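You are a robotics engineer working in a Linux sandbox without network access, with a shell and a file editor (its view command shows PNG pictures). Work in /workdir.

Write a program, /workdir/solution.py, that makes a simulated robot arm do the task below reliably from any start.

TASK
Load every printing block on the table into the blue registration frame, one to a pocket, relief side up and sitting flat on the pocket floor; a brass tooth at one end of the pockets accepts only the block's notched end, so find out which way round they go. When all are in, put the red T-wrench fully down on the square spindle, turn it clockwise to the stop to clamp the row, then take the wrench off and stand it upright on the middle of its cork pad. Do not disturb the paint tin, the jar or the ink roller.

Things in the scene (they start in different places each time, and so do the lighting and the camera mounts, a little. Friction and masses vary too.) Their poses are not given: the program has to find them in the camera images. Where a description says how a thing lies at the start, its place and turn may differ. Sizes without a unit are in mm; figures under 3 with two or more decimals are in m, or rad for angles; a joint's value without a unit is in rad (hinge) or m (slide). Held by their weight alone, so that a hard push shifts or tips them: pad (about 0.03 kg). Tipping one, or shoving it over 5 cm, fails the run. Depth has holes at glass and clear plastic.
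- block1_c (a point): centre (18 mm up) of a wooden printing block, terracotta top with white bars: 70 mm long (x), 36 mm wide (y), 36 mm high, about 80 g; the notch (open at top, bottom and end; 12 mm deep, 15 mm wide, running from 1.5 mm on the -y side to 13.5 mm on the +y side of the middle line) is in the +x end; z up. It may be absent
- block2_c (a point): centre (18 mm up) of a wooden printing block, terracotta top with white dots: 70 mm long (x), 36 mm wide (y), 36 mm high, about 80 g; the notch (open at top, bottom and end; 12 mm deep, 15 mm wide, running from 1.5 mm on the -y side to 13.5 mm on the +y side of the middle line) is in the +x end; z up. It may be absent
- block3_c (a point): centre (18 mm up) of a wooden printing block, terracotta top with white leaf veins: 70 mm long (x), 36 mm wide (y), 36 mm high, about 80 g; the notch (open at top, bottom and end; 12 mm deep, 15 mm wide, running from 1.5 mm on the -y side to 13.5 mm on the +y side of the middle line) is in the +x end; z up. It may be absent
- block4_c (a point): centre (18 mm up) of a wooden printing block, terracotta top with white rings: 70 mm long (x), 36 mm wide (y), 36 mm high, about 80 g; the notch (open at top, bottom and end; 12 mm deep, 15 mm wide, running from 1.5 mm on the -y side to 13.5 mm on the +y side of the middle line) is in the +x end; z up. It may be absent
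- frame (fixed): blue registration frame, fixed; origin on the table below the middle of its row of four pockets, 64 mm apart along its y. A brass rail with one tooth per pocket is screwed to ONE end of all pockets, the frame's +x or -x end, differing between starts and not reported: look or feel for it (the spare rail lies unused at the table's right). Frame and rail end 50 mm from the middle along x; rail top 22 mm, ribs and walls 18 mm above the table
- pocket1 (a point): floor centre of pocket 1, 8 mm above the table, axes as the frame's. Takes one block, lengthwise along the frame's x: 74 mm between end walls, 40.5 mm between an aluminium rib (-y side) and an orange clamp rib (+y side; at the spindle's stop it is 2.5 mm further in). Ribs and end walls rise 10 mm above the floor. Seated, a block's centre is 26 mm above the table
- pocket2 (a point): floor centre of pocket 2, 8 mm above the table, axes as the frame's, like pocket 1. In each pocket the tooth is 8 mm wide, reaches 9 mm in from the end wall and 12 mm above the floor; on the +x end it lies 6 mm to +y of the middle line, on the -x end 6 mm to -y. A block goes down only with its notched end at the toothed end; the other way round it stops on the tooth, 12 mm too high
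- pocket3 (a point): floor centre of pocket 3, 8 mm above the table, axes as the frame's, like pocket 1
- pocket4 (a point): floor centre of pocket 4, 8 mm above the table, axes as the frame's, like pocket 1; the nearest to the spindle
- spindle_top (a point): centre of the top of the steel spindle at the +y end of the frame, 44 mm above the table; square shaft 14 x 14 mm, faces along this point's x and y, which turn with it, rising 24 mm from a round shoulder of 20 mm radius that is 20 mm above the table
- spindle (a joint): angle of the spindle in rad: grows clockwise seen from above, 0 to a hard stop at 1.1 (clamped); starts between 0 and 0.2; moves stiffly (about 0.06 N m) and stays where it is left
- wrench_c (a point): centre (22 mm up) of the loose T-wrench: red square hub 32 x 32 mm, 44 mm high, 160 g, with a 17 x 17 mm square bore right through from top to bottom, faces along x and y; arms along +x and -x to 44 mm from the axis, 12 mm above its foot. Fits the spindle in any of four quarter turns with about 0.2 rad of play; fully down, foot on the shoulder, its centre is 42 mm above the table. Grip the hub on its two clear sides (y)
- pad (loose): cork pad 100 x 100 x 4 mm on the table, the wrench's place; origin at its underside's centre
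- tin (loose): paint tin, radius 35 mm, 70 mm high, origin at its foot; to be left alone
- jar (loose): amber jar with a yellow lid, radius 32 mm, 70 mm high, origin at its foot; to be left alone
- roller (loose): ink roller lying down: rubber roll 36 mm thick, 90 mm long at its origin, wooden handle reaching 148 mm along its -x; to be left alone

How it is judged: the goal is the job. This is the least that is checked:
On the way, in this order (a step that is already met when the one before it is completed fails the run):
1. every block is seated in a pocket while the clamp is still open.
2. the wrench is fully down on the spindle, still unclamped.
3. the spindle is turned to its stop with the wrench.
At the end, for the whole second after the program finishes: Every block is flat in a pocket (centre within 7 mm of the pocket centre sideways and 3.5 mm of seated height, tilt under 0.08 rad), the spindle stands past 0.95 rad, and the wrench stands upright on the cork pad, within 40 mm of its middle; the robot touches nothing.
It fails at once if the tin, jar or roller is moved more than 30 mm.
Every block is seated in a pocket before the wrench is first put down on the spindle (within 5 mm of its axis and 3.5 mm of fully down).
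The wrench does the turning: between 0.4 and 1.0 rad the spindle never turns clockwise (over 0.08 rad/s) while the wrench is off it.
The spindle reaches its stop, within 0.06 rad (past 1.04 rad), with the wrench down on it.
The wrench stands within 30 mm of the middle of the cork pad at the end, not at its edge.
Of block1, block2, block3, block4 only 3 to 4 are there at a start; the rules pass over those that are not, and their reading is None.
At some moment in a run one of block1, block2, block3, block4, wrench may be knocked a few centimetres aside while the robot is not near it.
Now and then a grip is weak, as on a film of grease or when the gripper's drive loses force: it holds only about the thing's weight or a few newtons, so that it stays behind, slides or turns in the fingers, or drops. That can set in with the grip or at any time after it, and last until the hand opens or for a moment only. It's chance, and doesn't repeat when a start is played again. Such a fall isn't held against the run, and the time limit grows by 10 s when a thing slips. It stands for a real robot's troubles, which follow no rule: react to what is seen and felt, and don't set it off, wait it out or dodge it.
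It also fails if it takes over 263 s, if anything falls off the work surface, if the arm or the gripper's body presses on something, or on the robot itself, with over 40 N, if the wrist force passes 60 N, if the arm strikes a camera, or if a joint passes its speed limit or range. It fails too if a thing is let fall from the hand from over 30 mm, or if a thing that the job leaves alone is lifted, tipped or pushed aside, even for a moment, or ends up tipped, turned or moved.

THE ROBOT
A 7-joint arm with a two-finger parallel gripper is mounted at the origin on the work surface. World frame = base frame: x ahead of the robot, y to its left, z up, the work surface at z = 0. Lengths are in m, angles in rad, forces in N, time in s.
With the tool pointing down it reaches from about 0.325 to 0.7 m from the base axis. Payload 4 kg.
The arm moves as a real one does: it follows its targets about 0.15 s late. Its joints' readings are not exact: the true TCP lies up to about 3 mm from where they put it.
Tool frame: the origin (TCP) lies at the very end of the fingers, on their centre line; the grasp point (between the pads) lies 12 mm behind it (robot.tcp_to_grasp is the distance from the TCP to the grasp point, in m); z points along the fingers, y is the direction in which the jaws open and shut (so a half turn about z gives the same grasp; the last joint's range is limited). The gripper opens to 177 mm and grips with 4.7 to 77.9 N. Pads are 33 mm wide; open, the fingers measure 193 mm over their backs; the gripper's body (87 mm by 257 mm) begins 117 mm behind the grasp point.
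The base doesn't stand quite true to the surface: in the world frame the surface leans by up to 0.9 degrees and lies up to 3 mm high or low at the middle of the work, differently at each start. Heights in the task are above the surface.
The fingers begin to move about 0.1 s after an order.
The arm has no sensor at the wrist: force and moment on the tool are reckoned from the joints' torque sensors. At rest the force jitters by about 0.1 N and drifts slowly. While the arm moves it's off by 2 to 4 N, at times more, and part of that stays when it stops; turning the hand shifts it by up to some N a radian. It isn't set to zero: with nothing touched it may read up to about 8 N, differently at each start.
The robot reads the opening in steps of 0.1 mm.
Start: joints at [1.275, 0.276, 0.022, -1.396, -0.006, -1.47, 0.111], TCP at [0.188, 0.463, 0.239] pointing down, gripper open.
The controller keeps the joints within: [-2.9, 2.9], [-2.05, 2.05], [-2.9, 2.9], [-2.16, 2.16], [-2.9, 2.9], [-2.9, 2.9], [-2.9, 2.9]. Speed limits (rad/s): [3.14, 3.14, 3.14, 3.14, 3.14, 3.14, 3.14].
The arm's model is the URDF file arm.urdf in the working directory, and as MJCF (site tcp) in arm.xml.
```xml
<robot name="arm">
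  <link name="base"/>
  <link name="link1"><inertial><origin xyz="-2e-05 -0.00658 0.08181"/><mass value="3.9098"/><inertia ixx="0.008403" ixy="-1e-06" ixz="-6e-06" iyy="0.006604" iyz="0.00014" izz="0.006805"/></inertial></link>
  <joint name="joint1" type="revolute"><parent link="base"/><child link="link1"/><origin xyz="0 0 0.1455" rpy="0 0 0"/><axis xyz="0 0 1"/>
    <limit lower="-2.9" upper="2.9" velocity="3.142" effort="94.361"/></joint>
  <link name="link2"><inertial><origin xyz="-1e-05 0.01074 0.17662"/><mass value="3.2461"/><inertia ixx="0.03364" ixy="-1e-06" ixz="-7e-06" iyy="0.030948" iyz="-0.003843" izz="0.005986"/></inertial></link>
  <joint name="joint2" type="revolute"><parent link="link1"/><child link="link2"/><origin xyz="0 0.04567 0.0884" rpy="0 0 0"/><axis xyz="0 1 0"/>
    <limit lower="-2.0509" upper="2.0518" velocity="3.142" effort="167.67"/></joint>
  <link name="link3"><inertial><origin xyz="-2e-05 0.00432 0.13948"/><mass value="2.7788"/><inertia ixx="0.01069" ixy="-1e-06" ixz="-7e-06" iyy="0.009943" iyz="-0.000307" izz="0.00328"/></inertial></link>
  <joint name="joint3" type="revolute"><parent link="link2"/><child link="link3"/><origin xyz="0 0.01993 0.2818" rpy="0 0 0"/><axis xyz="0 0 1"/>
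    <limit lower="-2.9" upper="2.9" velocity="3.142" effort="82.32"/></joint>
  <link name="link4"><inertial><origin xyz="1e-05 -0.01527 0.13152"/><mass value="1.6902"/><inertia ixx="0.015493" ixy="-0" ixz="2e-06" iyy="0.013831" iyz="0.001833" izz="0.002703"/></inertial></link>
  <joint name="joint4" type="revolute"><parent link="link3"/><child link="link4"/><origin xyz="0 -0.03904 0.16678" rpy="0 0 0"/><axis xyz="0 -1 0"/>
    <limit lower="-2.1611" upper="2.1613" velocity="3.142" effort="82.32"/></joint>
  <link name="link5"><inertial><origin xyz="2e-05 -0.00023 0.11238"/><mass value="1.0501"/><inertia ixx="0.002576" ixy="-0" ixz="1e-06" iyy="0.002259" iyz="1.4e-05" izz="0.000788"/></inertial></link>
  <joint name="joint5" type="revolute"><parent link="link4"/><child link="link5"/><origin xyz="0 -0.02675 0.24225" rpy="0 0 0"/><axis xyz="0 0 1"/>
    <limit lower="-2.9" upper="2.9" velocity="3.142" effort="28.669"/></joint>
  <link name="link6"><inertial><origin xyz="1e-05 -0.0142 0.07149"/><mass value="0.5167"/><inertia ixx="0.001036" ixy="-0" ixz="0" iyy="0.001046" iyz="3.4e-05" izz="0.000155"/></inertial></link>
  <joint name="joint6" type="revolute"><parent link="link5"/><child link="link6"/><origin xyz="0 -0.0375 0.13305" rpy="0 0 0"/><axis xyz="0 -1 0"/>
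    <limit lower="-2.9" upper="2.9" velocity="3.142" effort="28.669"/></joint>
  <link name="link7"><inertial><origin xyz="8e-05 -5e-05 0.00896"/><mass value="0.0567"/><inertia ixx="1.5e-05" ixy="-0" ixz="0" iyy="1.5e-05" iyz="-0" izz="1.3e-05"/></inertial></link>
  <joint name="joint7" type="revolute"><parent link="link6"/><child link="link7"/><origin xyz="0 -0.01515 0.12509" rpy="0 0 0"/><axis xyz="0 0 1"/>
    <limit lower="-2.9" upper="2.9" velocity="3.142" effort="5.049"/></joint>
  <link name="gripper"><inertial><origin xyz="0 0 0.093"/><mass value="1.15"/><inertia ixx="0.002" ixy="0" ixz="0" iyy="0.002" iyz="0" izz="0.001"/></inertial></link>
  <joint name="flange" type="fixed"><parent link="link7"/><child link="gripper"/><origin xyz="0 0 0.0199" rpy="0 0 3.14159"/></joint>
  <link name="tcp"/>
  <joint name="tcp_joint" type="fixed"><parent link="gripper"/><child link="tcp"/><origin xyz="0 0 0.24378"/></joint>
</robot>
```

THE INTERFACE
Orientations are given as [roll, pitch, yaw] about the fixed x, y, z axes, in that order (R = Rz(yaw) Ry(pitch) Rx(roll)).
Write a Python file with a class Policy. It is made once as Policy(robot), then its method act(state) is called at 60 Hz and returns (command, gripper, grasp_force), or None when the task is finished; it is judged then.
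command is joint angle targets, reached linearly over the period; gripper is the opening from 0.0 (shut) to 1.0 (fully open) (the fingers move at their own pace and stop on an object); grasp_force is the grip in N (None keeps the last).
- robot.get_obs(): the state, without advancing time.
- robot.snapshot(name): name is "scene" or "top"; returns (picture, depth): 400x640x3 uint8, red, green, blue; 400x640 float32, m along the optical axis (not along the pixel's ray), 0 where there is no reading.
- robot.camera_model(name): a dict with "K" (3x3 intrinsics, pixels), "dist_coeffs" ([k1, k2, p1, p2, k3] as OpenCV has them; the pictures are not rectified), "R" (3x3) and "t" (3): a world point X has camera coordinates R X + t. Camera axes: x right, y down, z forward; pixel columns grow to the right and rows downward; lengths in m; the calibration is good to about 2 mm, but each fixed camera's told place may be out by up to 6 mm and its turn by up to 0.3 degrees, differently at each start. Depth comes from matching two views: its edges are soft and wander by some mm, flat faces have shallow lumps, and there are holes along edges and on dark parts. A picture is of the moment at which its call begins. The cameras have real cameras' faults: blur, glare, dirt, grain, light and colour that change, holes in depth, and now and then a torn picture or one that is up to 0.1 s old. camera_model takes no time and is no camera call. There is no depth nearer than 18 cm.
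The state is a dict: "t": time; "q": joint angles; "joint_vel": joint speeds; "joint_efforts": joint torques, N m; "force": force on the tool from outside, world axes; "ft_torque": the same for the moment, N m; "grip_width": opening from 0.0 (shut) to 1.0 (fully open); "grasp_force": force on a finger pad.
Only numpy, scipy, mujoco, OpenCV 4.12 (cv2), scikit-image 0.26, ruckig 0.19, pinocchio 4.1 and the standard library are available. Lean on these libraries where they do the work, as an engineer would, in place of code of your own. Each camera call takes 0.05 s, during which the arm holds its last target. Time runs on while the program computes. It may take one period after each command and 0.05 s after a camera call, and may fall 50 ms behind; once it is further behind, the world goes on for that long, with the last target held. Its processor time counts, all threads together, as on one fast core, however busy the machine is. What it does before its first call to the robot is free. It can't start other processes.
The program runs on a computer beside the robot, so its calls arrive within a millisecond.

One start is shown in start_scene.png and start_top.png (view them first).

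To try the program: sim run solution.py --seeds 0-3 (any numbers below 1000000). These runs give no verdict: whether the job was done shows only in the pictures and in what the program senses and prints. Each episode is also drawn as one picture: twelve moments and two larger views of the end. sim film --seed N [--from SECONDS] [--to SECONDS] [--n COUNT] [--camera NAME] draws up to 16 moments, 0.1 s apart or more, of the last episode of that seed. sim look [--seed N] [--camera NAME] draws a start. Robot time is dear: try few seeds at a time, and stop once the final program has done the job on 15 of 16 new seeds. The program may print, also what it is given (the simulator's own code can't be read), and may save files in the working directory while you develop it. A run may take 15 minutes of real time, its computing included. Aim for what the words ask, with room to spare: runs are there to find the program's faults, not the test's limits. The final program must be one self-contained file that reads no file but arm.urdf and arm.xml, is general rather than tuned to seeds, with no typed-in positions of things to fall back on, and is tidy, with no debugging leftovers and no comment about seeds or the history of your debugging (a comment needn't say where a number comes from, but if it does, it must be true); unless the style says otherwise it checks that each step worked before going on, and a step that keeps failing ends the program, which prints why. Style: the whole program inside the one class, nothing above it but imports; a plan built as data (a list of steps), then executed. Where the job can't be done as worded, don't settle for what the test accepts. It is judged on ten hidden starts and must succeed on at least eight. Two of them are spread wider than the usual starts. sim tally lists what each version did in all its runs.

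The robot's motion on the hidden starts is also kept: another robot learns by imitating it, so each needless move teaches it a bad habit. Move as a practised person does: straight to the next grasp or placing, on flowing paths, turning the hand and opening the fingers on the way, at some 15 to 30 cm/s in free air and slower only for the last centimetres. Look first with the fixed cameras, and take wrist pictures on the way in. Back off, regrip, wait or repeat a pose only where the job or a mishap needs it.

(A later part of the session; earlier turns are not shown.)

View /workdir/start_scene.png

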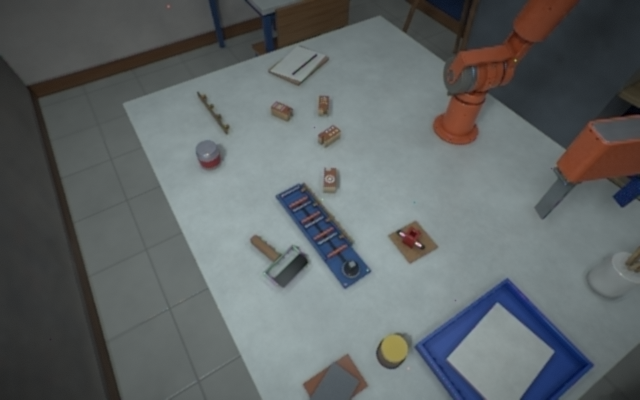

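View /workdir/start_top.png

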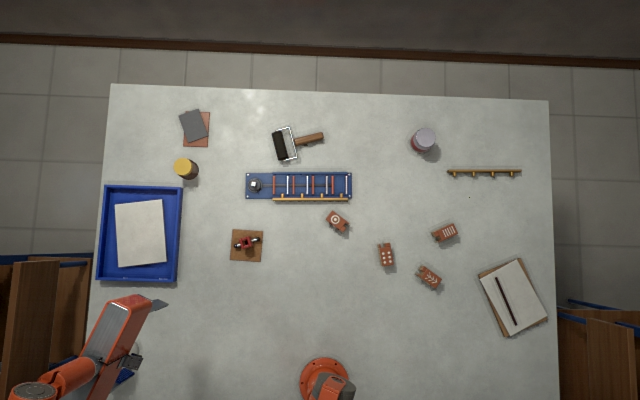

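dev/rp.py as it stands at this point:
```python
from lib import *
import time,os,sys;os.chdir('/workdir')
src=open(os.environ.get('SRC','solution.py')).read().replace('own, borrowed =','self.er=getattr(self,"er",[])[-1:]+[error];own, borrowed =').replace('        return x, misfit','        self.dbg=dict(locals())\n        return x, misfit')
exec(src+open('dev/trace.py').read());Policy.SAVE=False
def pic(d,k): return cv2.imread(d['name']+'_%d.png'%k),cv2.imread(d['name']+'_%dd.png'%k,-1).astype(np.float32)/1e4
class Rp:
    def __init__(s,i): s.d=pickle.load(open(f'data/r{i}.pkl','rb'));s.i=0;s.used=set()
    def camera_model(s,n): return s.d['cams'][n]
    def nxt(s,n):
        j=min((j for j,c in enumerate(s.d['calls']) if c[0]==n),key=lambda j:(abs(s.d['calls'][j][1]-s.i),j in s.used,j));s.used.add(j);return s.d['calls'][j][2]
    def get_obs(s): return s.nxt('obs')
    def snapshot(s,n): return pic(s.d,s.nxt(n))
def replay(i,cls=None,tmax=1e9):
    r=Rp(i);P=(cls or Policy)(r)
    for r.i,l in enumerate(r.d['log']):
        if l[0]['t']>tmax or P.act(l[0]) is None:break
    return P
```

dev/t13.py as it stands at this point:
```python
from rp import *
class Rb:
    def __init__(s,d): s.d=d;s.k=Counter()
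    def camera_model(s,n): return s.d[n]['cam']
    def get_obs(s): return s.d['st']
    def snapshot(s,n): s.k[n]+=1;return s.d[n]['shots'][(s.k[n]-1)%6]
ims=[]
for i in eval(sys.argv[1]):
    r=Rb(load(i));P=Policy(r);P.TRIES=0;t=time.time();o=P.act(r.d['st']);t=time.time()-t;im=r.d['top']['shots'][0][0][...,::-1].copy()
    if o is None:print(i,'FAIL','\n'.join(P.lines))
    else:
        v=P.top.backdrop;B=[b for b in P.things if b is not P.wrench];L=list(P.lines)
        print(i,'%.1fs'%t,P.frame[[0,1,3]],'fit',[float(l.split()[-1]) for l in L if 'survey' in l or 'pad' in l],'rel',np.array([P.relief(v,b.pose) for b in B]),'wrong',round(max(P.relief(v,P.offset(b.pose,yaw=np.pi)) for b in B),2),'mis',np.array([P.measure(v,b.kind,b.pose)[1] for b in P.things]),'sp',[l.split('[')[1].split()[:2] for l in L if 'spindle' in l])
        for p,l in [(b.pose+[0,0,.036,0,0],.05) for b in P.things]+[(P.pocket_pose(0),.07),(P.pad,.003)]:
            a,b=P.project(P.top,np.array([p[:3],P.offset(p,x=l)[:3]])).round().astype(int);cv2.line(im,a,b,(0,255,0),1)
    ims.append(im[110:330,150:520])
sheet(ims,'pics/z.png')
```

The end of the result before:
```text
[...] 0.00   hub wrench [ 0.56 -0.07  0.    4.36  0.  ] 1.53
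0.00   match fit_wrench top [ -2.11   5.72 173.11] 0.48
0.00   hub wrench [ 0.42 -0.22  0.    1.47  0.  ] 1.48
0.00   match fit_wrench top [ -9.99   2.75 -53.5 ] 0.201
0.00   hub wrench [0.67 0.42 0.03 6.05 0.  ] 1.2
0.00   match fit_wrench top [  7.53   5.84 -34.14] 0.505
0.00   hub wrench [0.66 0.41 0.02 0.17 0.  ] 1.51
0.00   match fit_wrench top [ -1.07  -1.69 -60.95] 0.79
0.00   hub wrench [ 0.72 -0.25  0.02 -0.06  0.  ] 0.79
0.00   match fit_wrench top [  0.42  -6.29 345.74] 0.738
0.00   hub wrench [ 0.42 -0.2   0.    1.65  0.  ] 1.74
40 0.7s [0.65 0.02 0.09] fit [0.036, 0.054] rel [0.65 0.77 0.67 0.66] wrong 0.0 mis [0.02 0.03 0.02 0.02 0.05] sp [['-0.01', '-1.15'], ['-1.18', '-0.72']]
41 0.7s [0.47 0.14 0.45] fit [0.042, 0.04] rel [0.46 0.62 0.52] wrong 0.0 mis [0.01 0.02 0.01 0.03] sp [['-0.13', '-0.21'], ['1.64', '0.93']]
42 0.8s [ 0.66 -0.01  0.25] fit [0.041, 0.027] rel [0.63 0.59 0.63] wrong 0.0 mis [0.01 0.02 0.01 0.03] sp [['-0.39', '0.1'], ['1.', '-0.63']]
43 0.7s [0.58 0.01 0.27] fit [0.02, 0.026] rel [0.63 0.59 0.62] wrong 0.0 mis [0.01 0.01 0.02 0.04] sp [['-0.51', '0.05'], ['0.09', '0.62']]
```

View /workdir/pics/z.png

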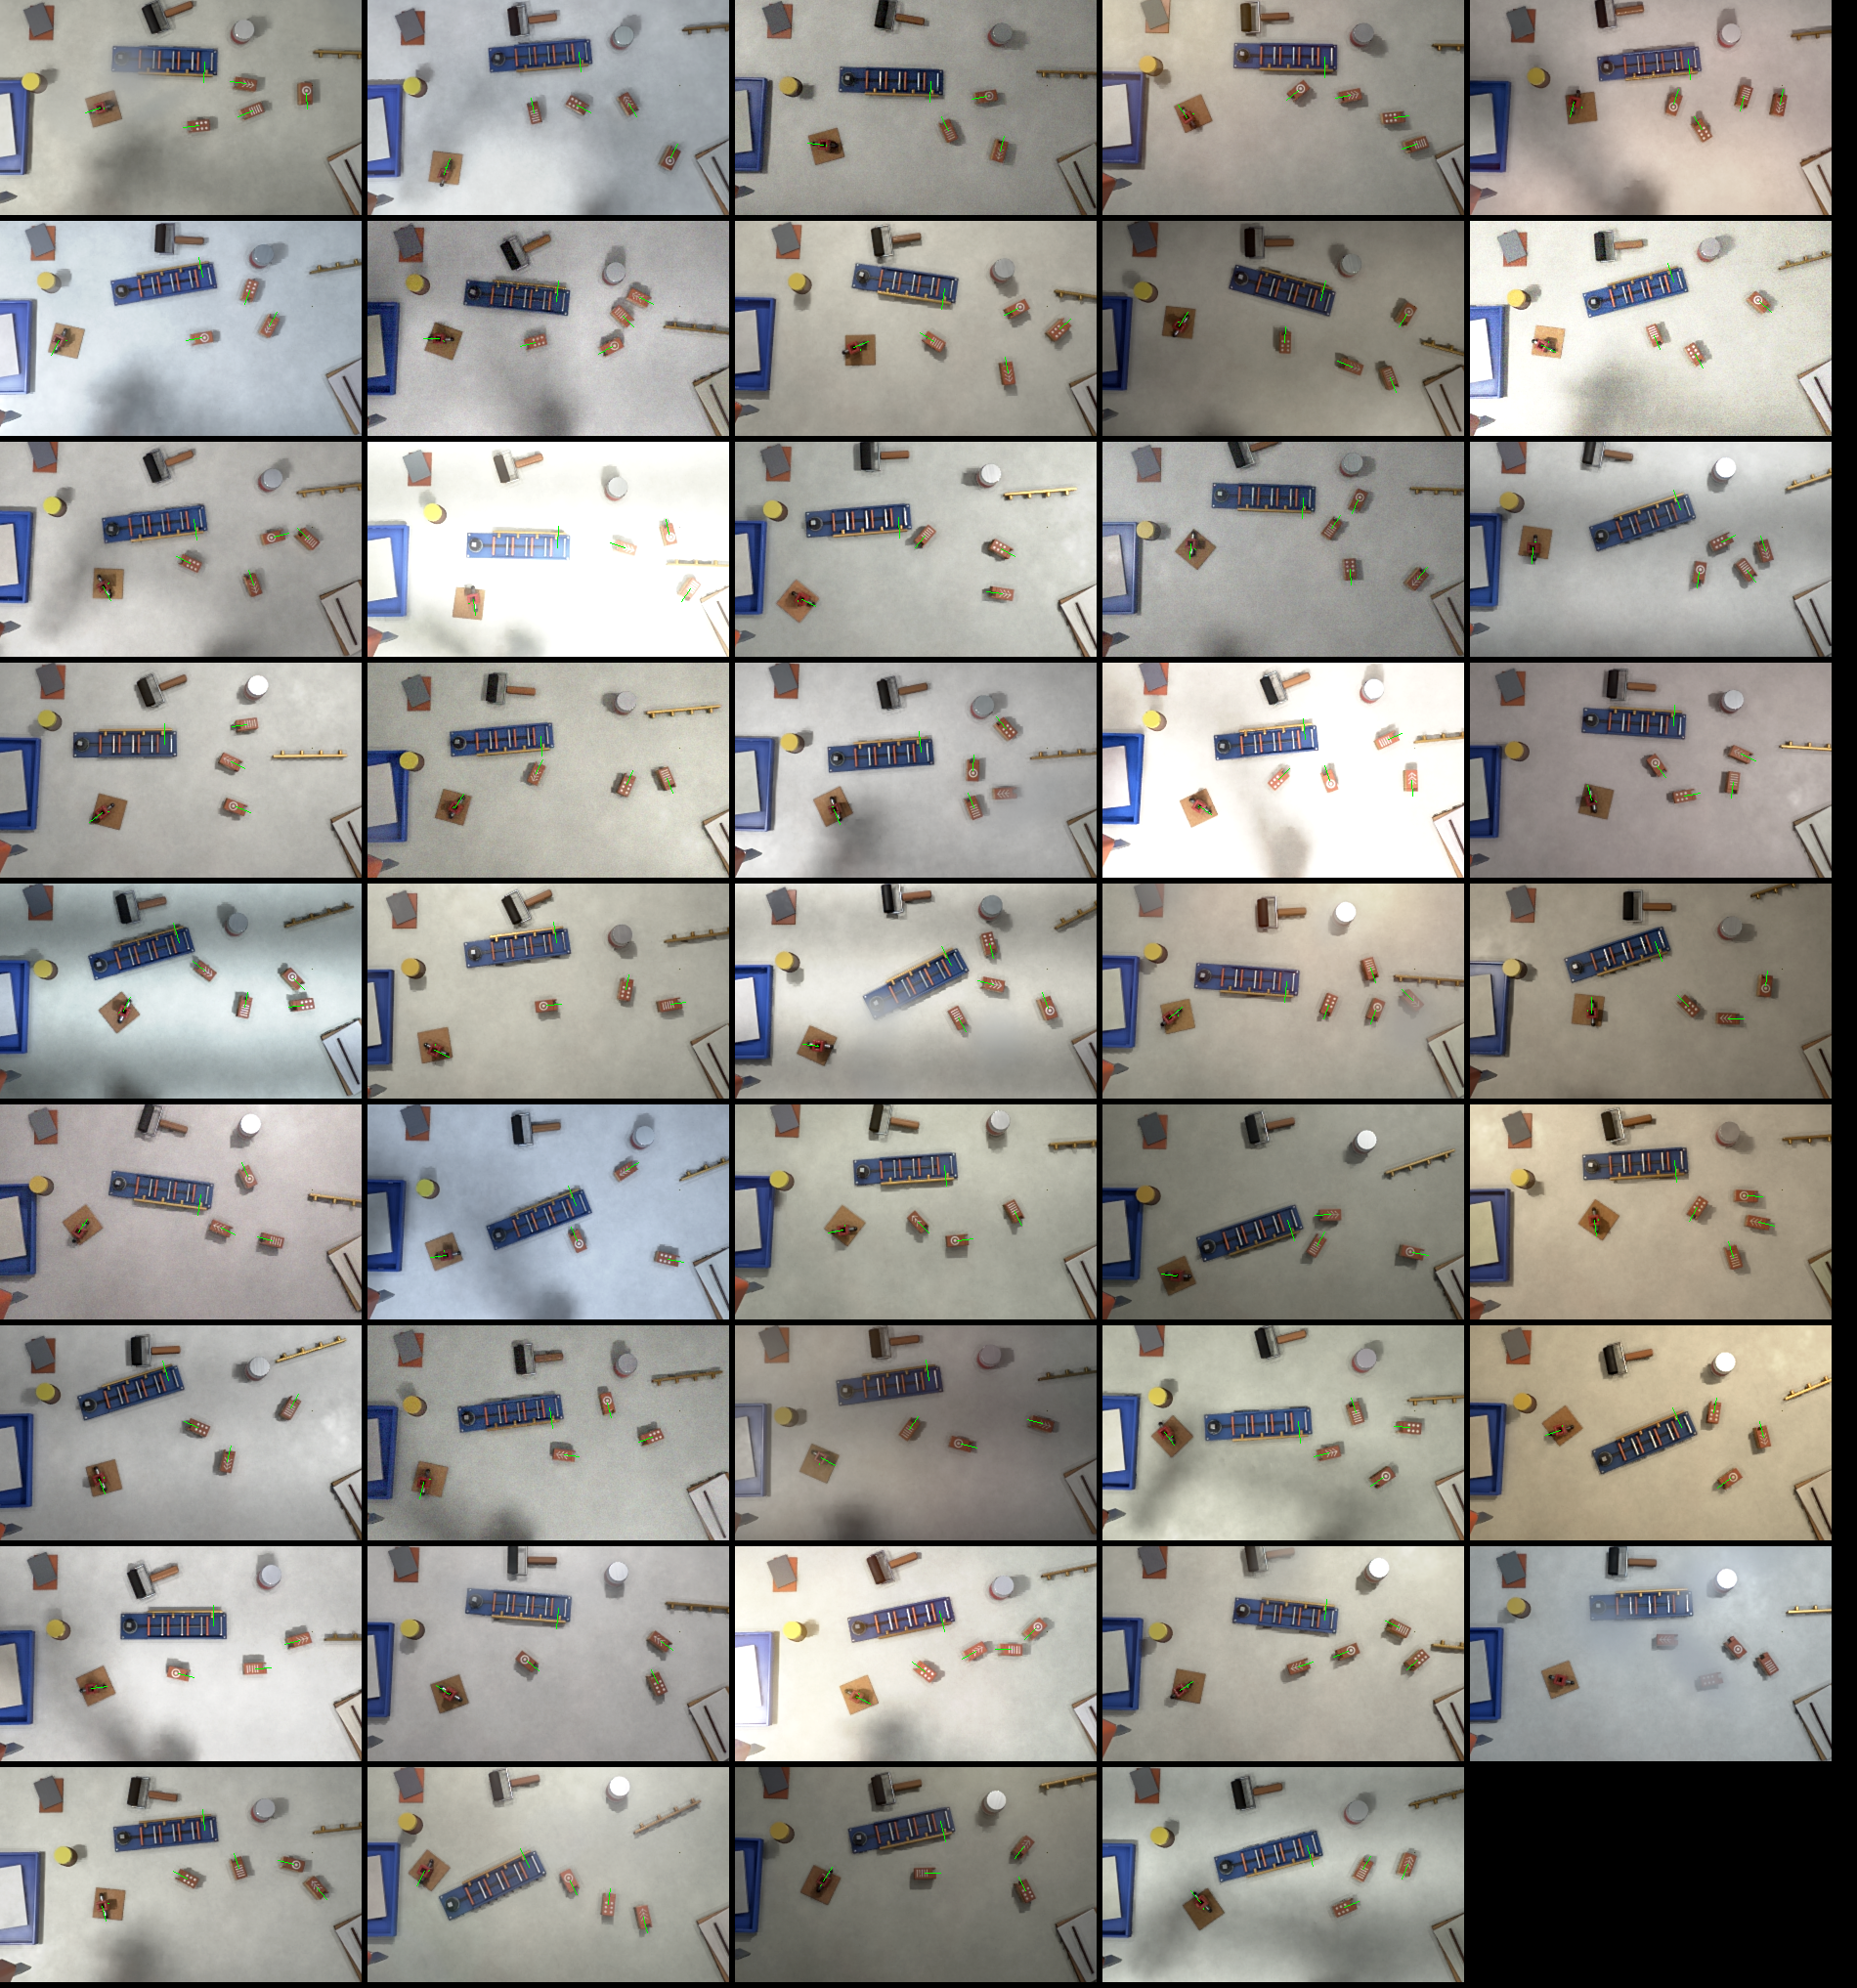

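```bash
cd /workdir/dev; cat > t14.py <<'E'
from rp import *
exec(open('dev/t13.py').read().split('ims=[]')[0].split('\n',1)[1])
ims=[]
for i,pts in((17,[(.37,-.32)]),(39,[(.55,-.07),(.42,-.22)]),(32,[(.4,.35)])):
    r=Rb(load(i));P=Policy(r);P.TRIES=0;P.act(r.d['st'])
    if i==17:print('\n'.join(P.lines))
    for p in pts:
        for c in(P.top,P.scene):
            u=P.project(c,np.r_[p,.03]).astype(int);w=np.s_[u[1]-25:u[1]+25,u[0]-25:u[0]+25];v=P.look(c,3)
            cm=lambda a,lo,hi:cv2.applyColorMap(np.uint8(P.ramp(a,lo,hi)*255),cv2.COLORMAP_TURBO)
            ims.append(cv2.resize(np.hstack([r.d[c.name]['shots'][0][0][w][...,::-1],cm(v.colour[w][...,1],-.05,.2),cm(v.height[w],0,.05)]),None,fx=6,fy=6))
sheet(ims,'pics/z.png')
E
OMP_NUM_THREADS=1 python3 t14.py
```

View /workdir/pics/z.png

```text
0.00   match survey_table top [ 0.83 -0.03  1.07] 0.029
0.00   match register scene [10.18 -5.73] 0.025
0.00   match register scene [1.92 0.84 2.77] 0.04
0.00   match find_spindle top [ -0.74  -0.22 -37.17] 0.691
0.00   match find_spindle scene [  -0.16    1.07 -128.87] 0.439
0.00   match find_pad top [-0.8   1.1  11.41] 0.074
0.00   match find_things top [-1.8  -3.06 75.73] 0.024
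0.00   match find_things top [-1.98 -4.38 85.27] 0.107
0.00   relief [ 0.64 -0.28  0.    0.73  0.  ] 0.67
0.00   relief [ 0.64 -0.28  0.    3.88  0.  ] 0.0
0.00   relief [ 0.64 -0.28  0.    0.73  0.  ] 0.67
0.00   match find_things top [ -0.     2.3  -19.81] 0.021
0.00   match find_things top [ -0.68  -0.16 -14.  ] 0.135
0.00   relief [ 0.38 -0.17  0.    0.37  0.  ] 0.69
0.00   relief [ 0.38 -0.17  0.    3.52  0.  ] 0.0
0.00   relief [ 0.38 -0.17  0.    0.37  0.  ] 0.69
0.00   match find_things top [ 3.08 -2.22 92.04] 0.19
0.00   match find_things top [ 3.3  -1.49 84.93] 0.108
0.00   relief [ 0.43 -0.27  0.    1.65  0.  ] 0.26
0.00   relief [ 0.43 -0.27  0.    4.79  0.  ] 0.22
0.00   relief [ 0.43 -0.27  0.    4.79  0.  ] 0.22
0.00   match find_things top [  0.14  -0.99 -23.47] 0.186
0.00   match find_things top [  0.98  -0.01 -27.98] 0.028
0.00   relief [ 0.5  -0.17  0.    3.1   0.  ] 0.0
0.00   relief [ 0.5  -0.17  0.    6.23  0.  ] 0.76
0.00   relief [ 0.5  -0.17  0.    6.23  0.  ] 0.76
0.00   match fit_wrench top [ -2.1    0.01 -59.01] 0.065
0.00   hub wrench [0.37 0.27 0.   3.54 0.  ] 0.07R
0.00   match fit_wrench top [  2.04  -6.91 156.75] 0.412
0.00   hub wrench [ 0.43 -0.26  0.    1.66  0.  ] 0.41
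0.00   match fit_wrench top [ 3.72  4.67 29.09] 0.464
0.00   hub wrench [ 0.43 -0.27  0.    1.33  0.  ] 1.46
0.00   match fit_wrench top [ 7.75 -6.14 38.55] 0.462
0.00   hub wrench [ 0.69 -0.18  0.02  0.04  0.  ] 0.46
0.00   match fit_wrench top [-2.87  7.31 24.1 ] 0.578
0.00   hub wrench [0.58 0.4  0.03 1.02 0.  ] 1.58
0.00   match fit_wrench top [18.75  2.73  6.12] 0.285
0.00   hub wrench [0.58 0.42 0.03 0.01 0.  ] 1.29
0.0 s, survey_table: expected three or four blocks and a wrench, saw {'block': 2, 'wrench': 1}
Giving up: survey_table keeps failing.
```

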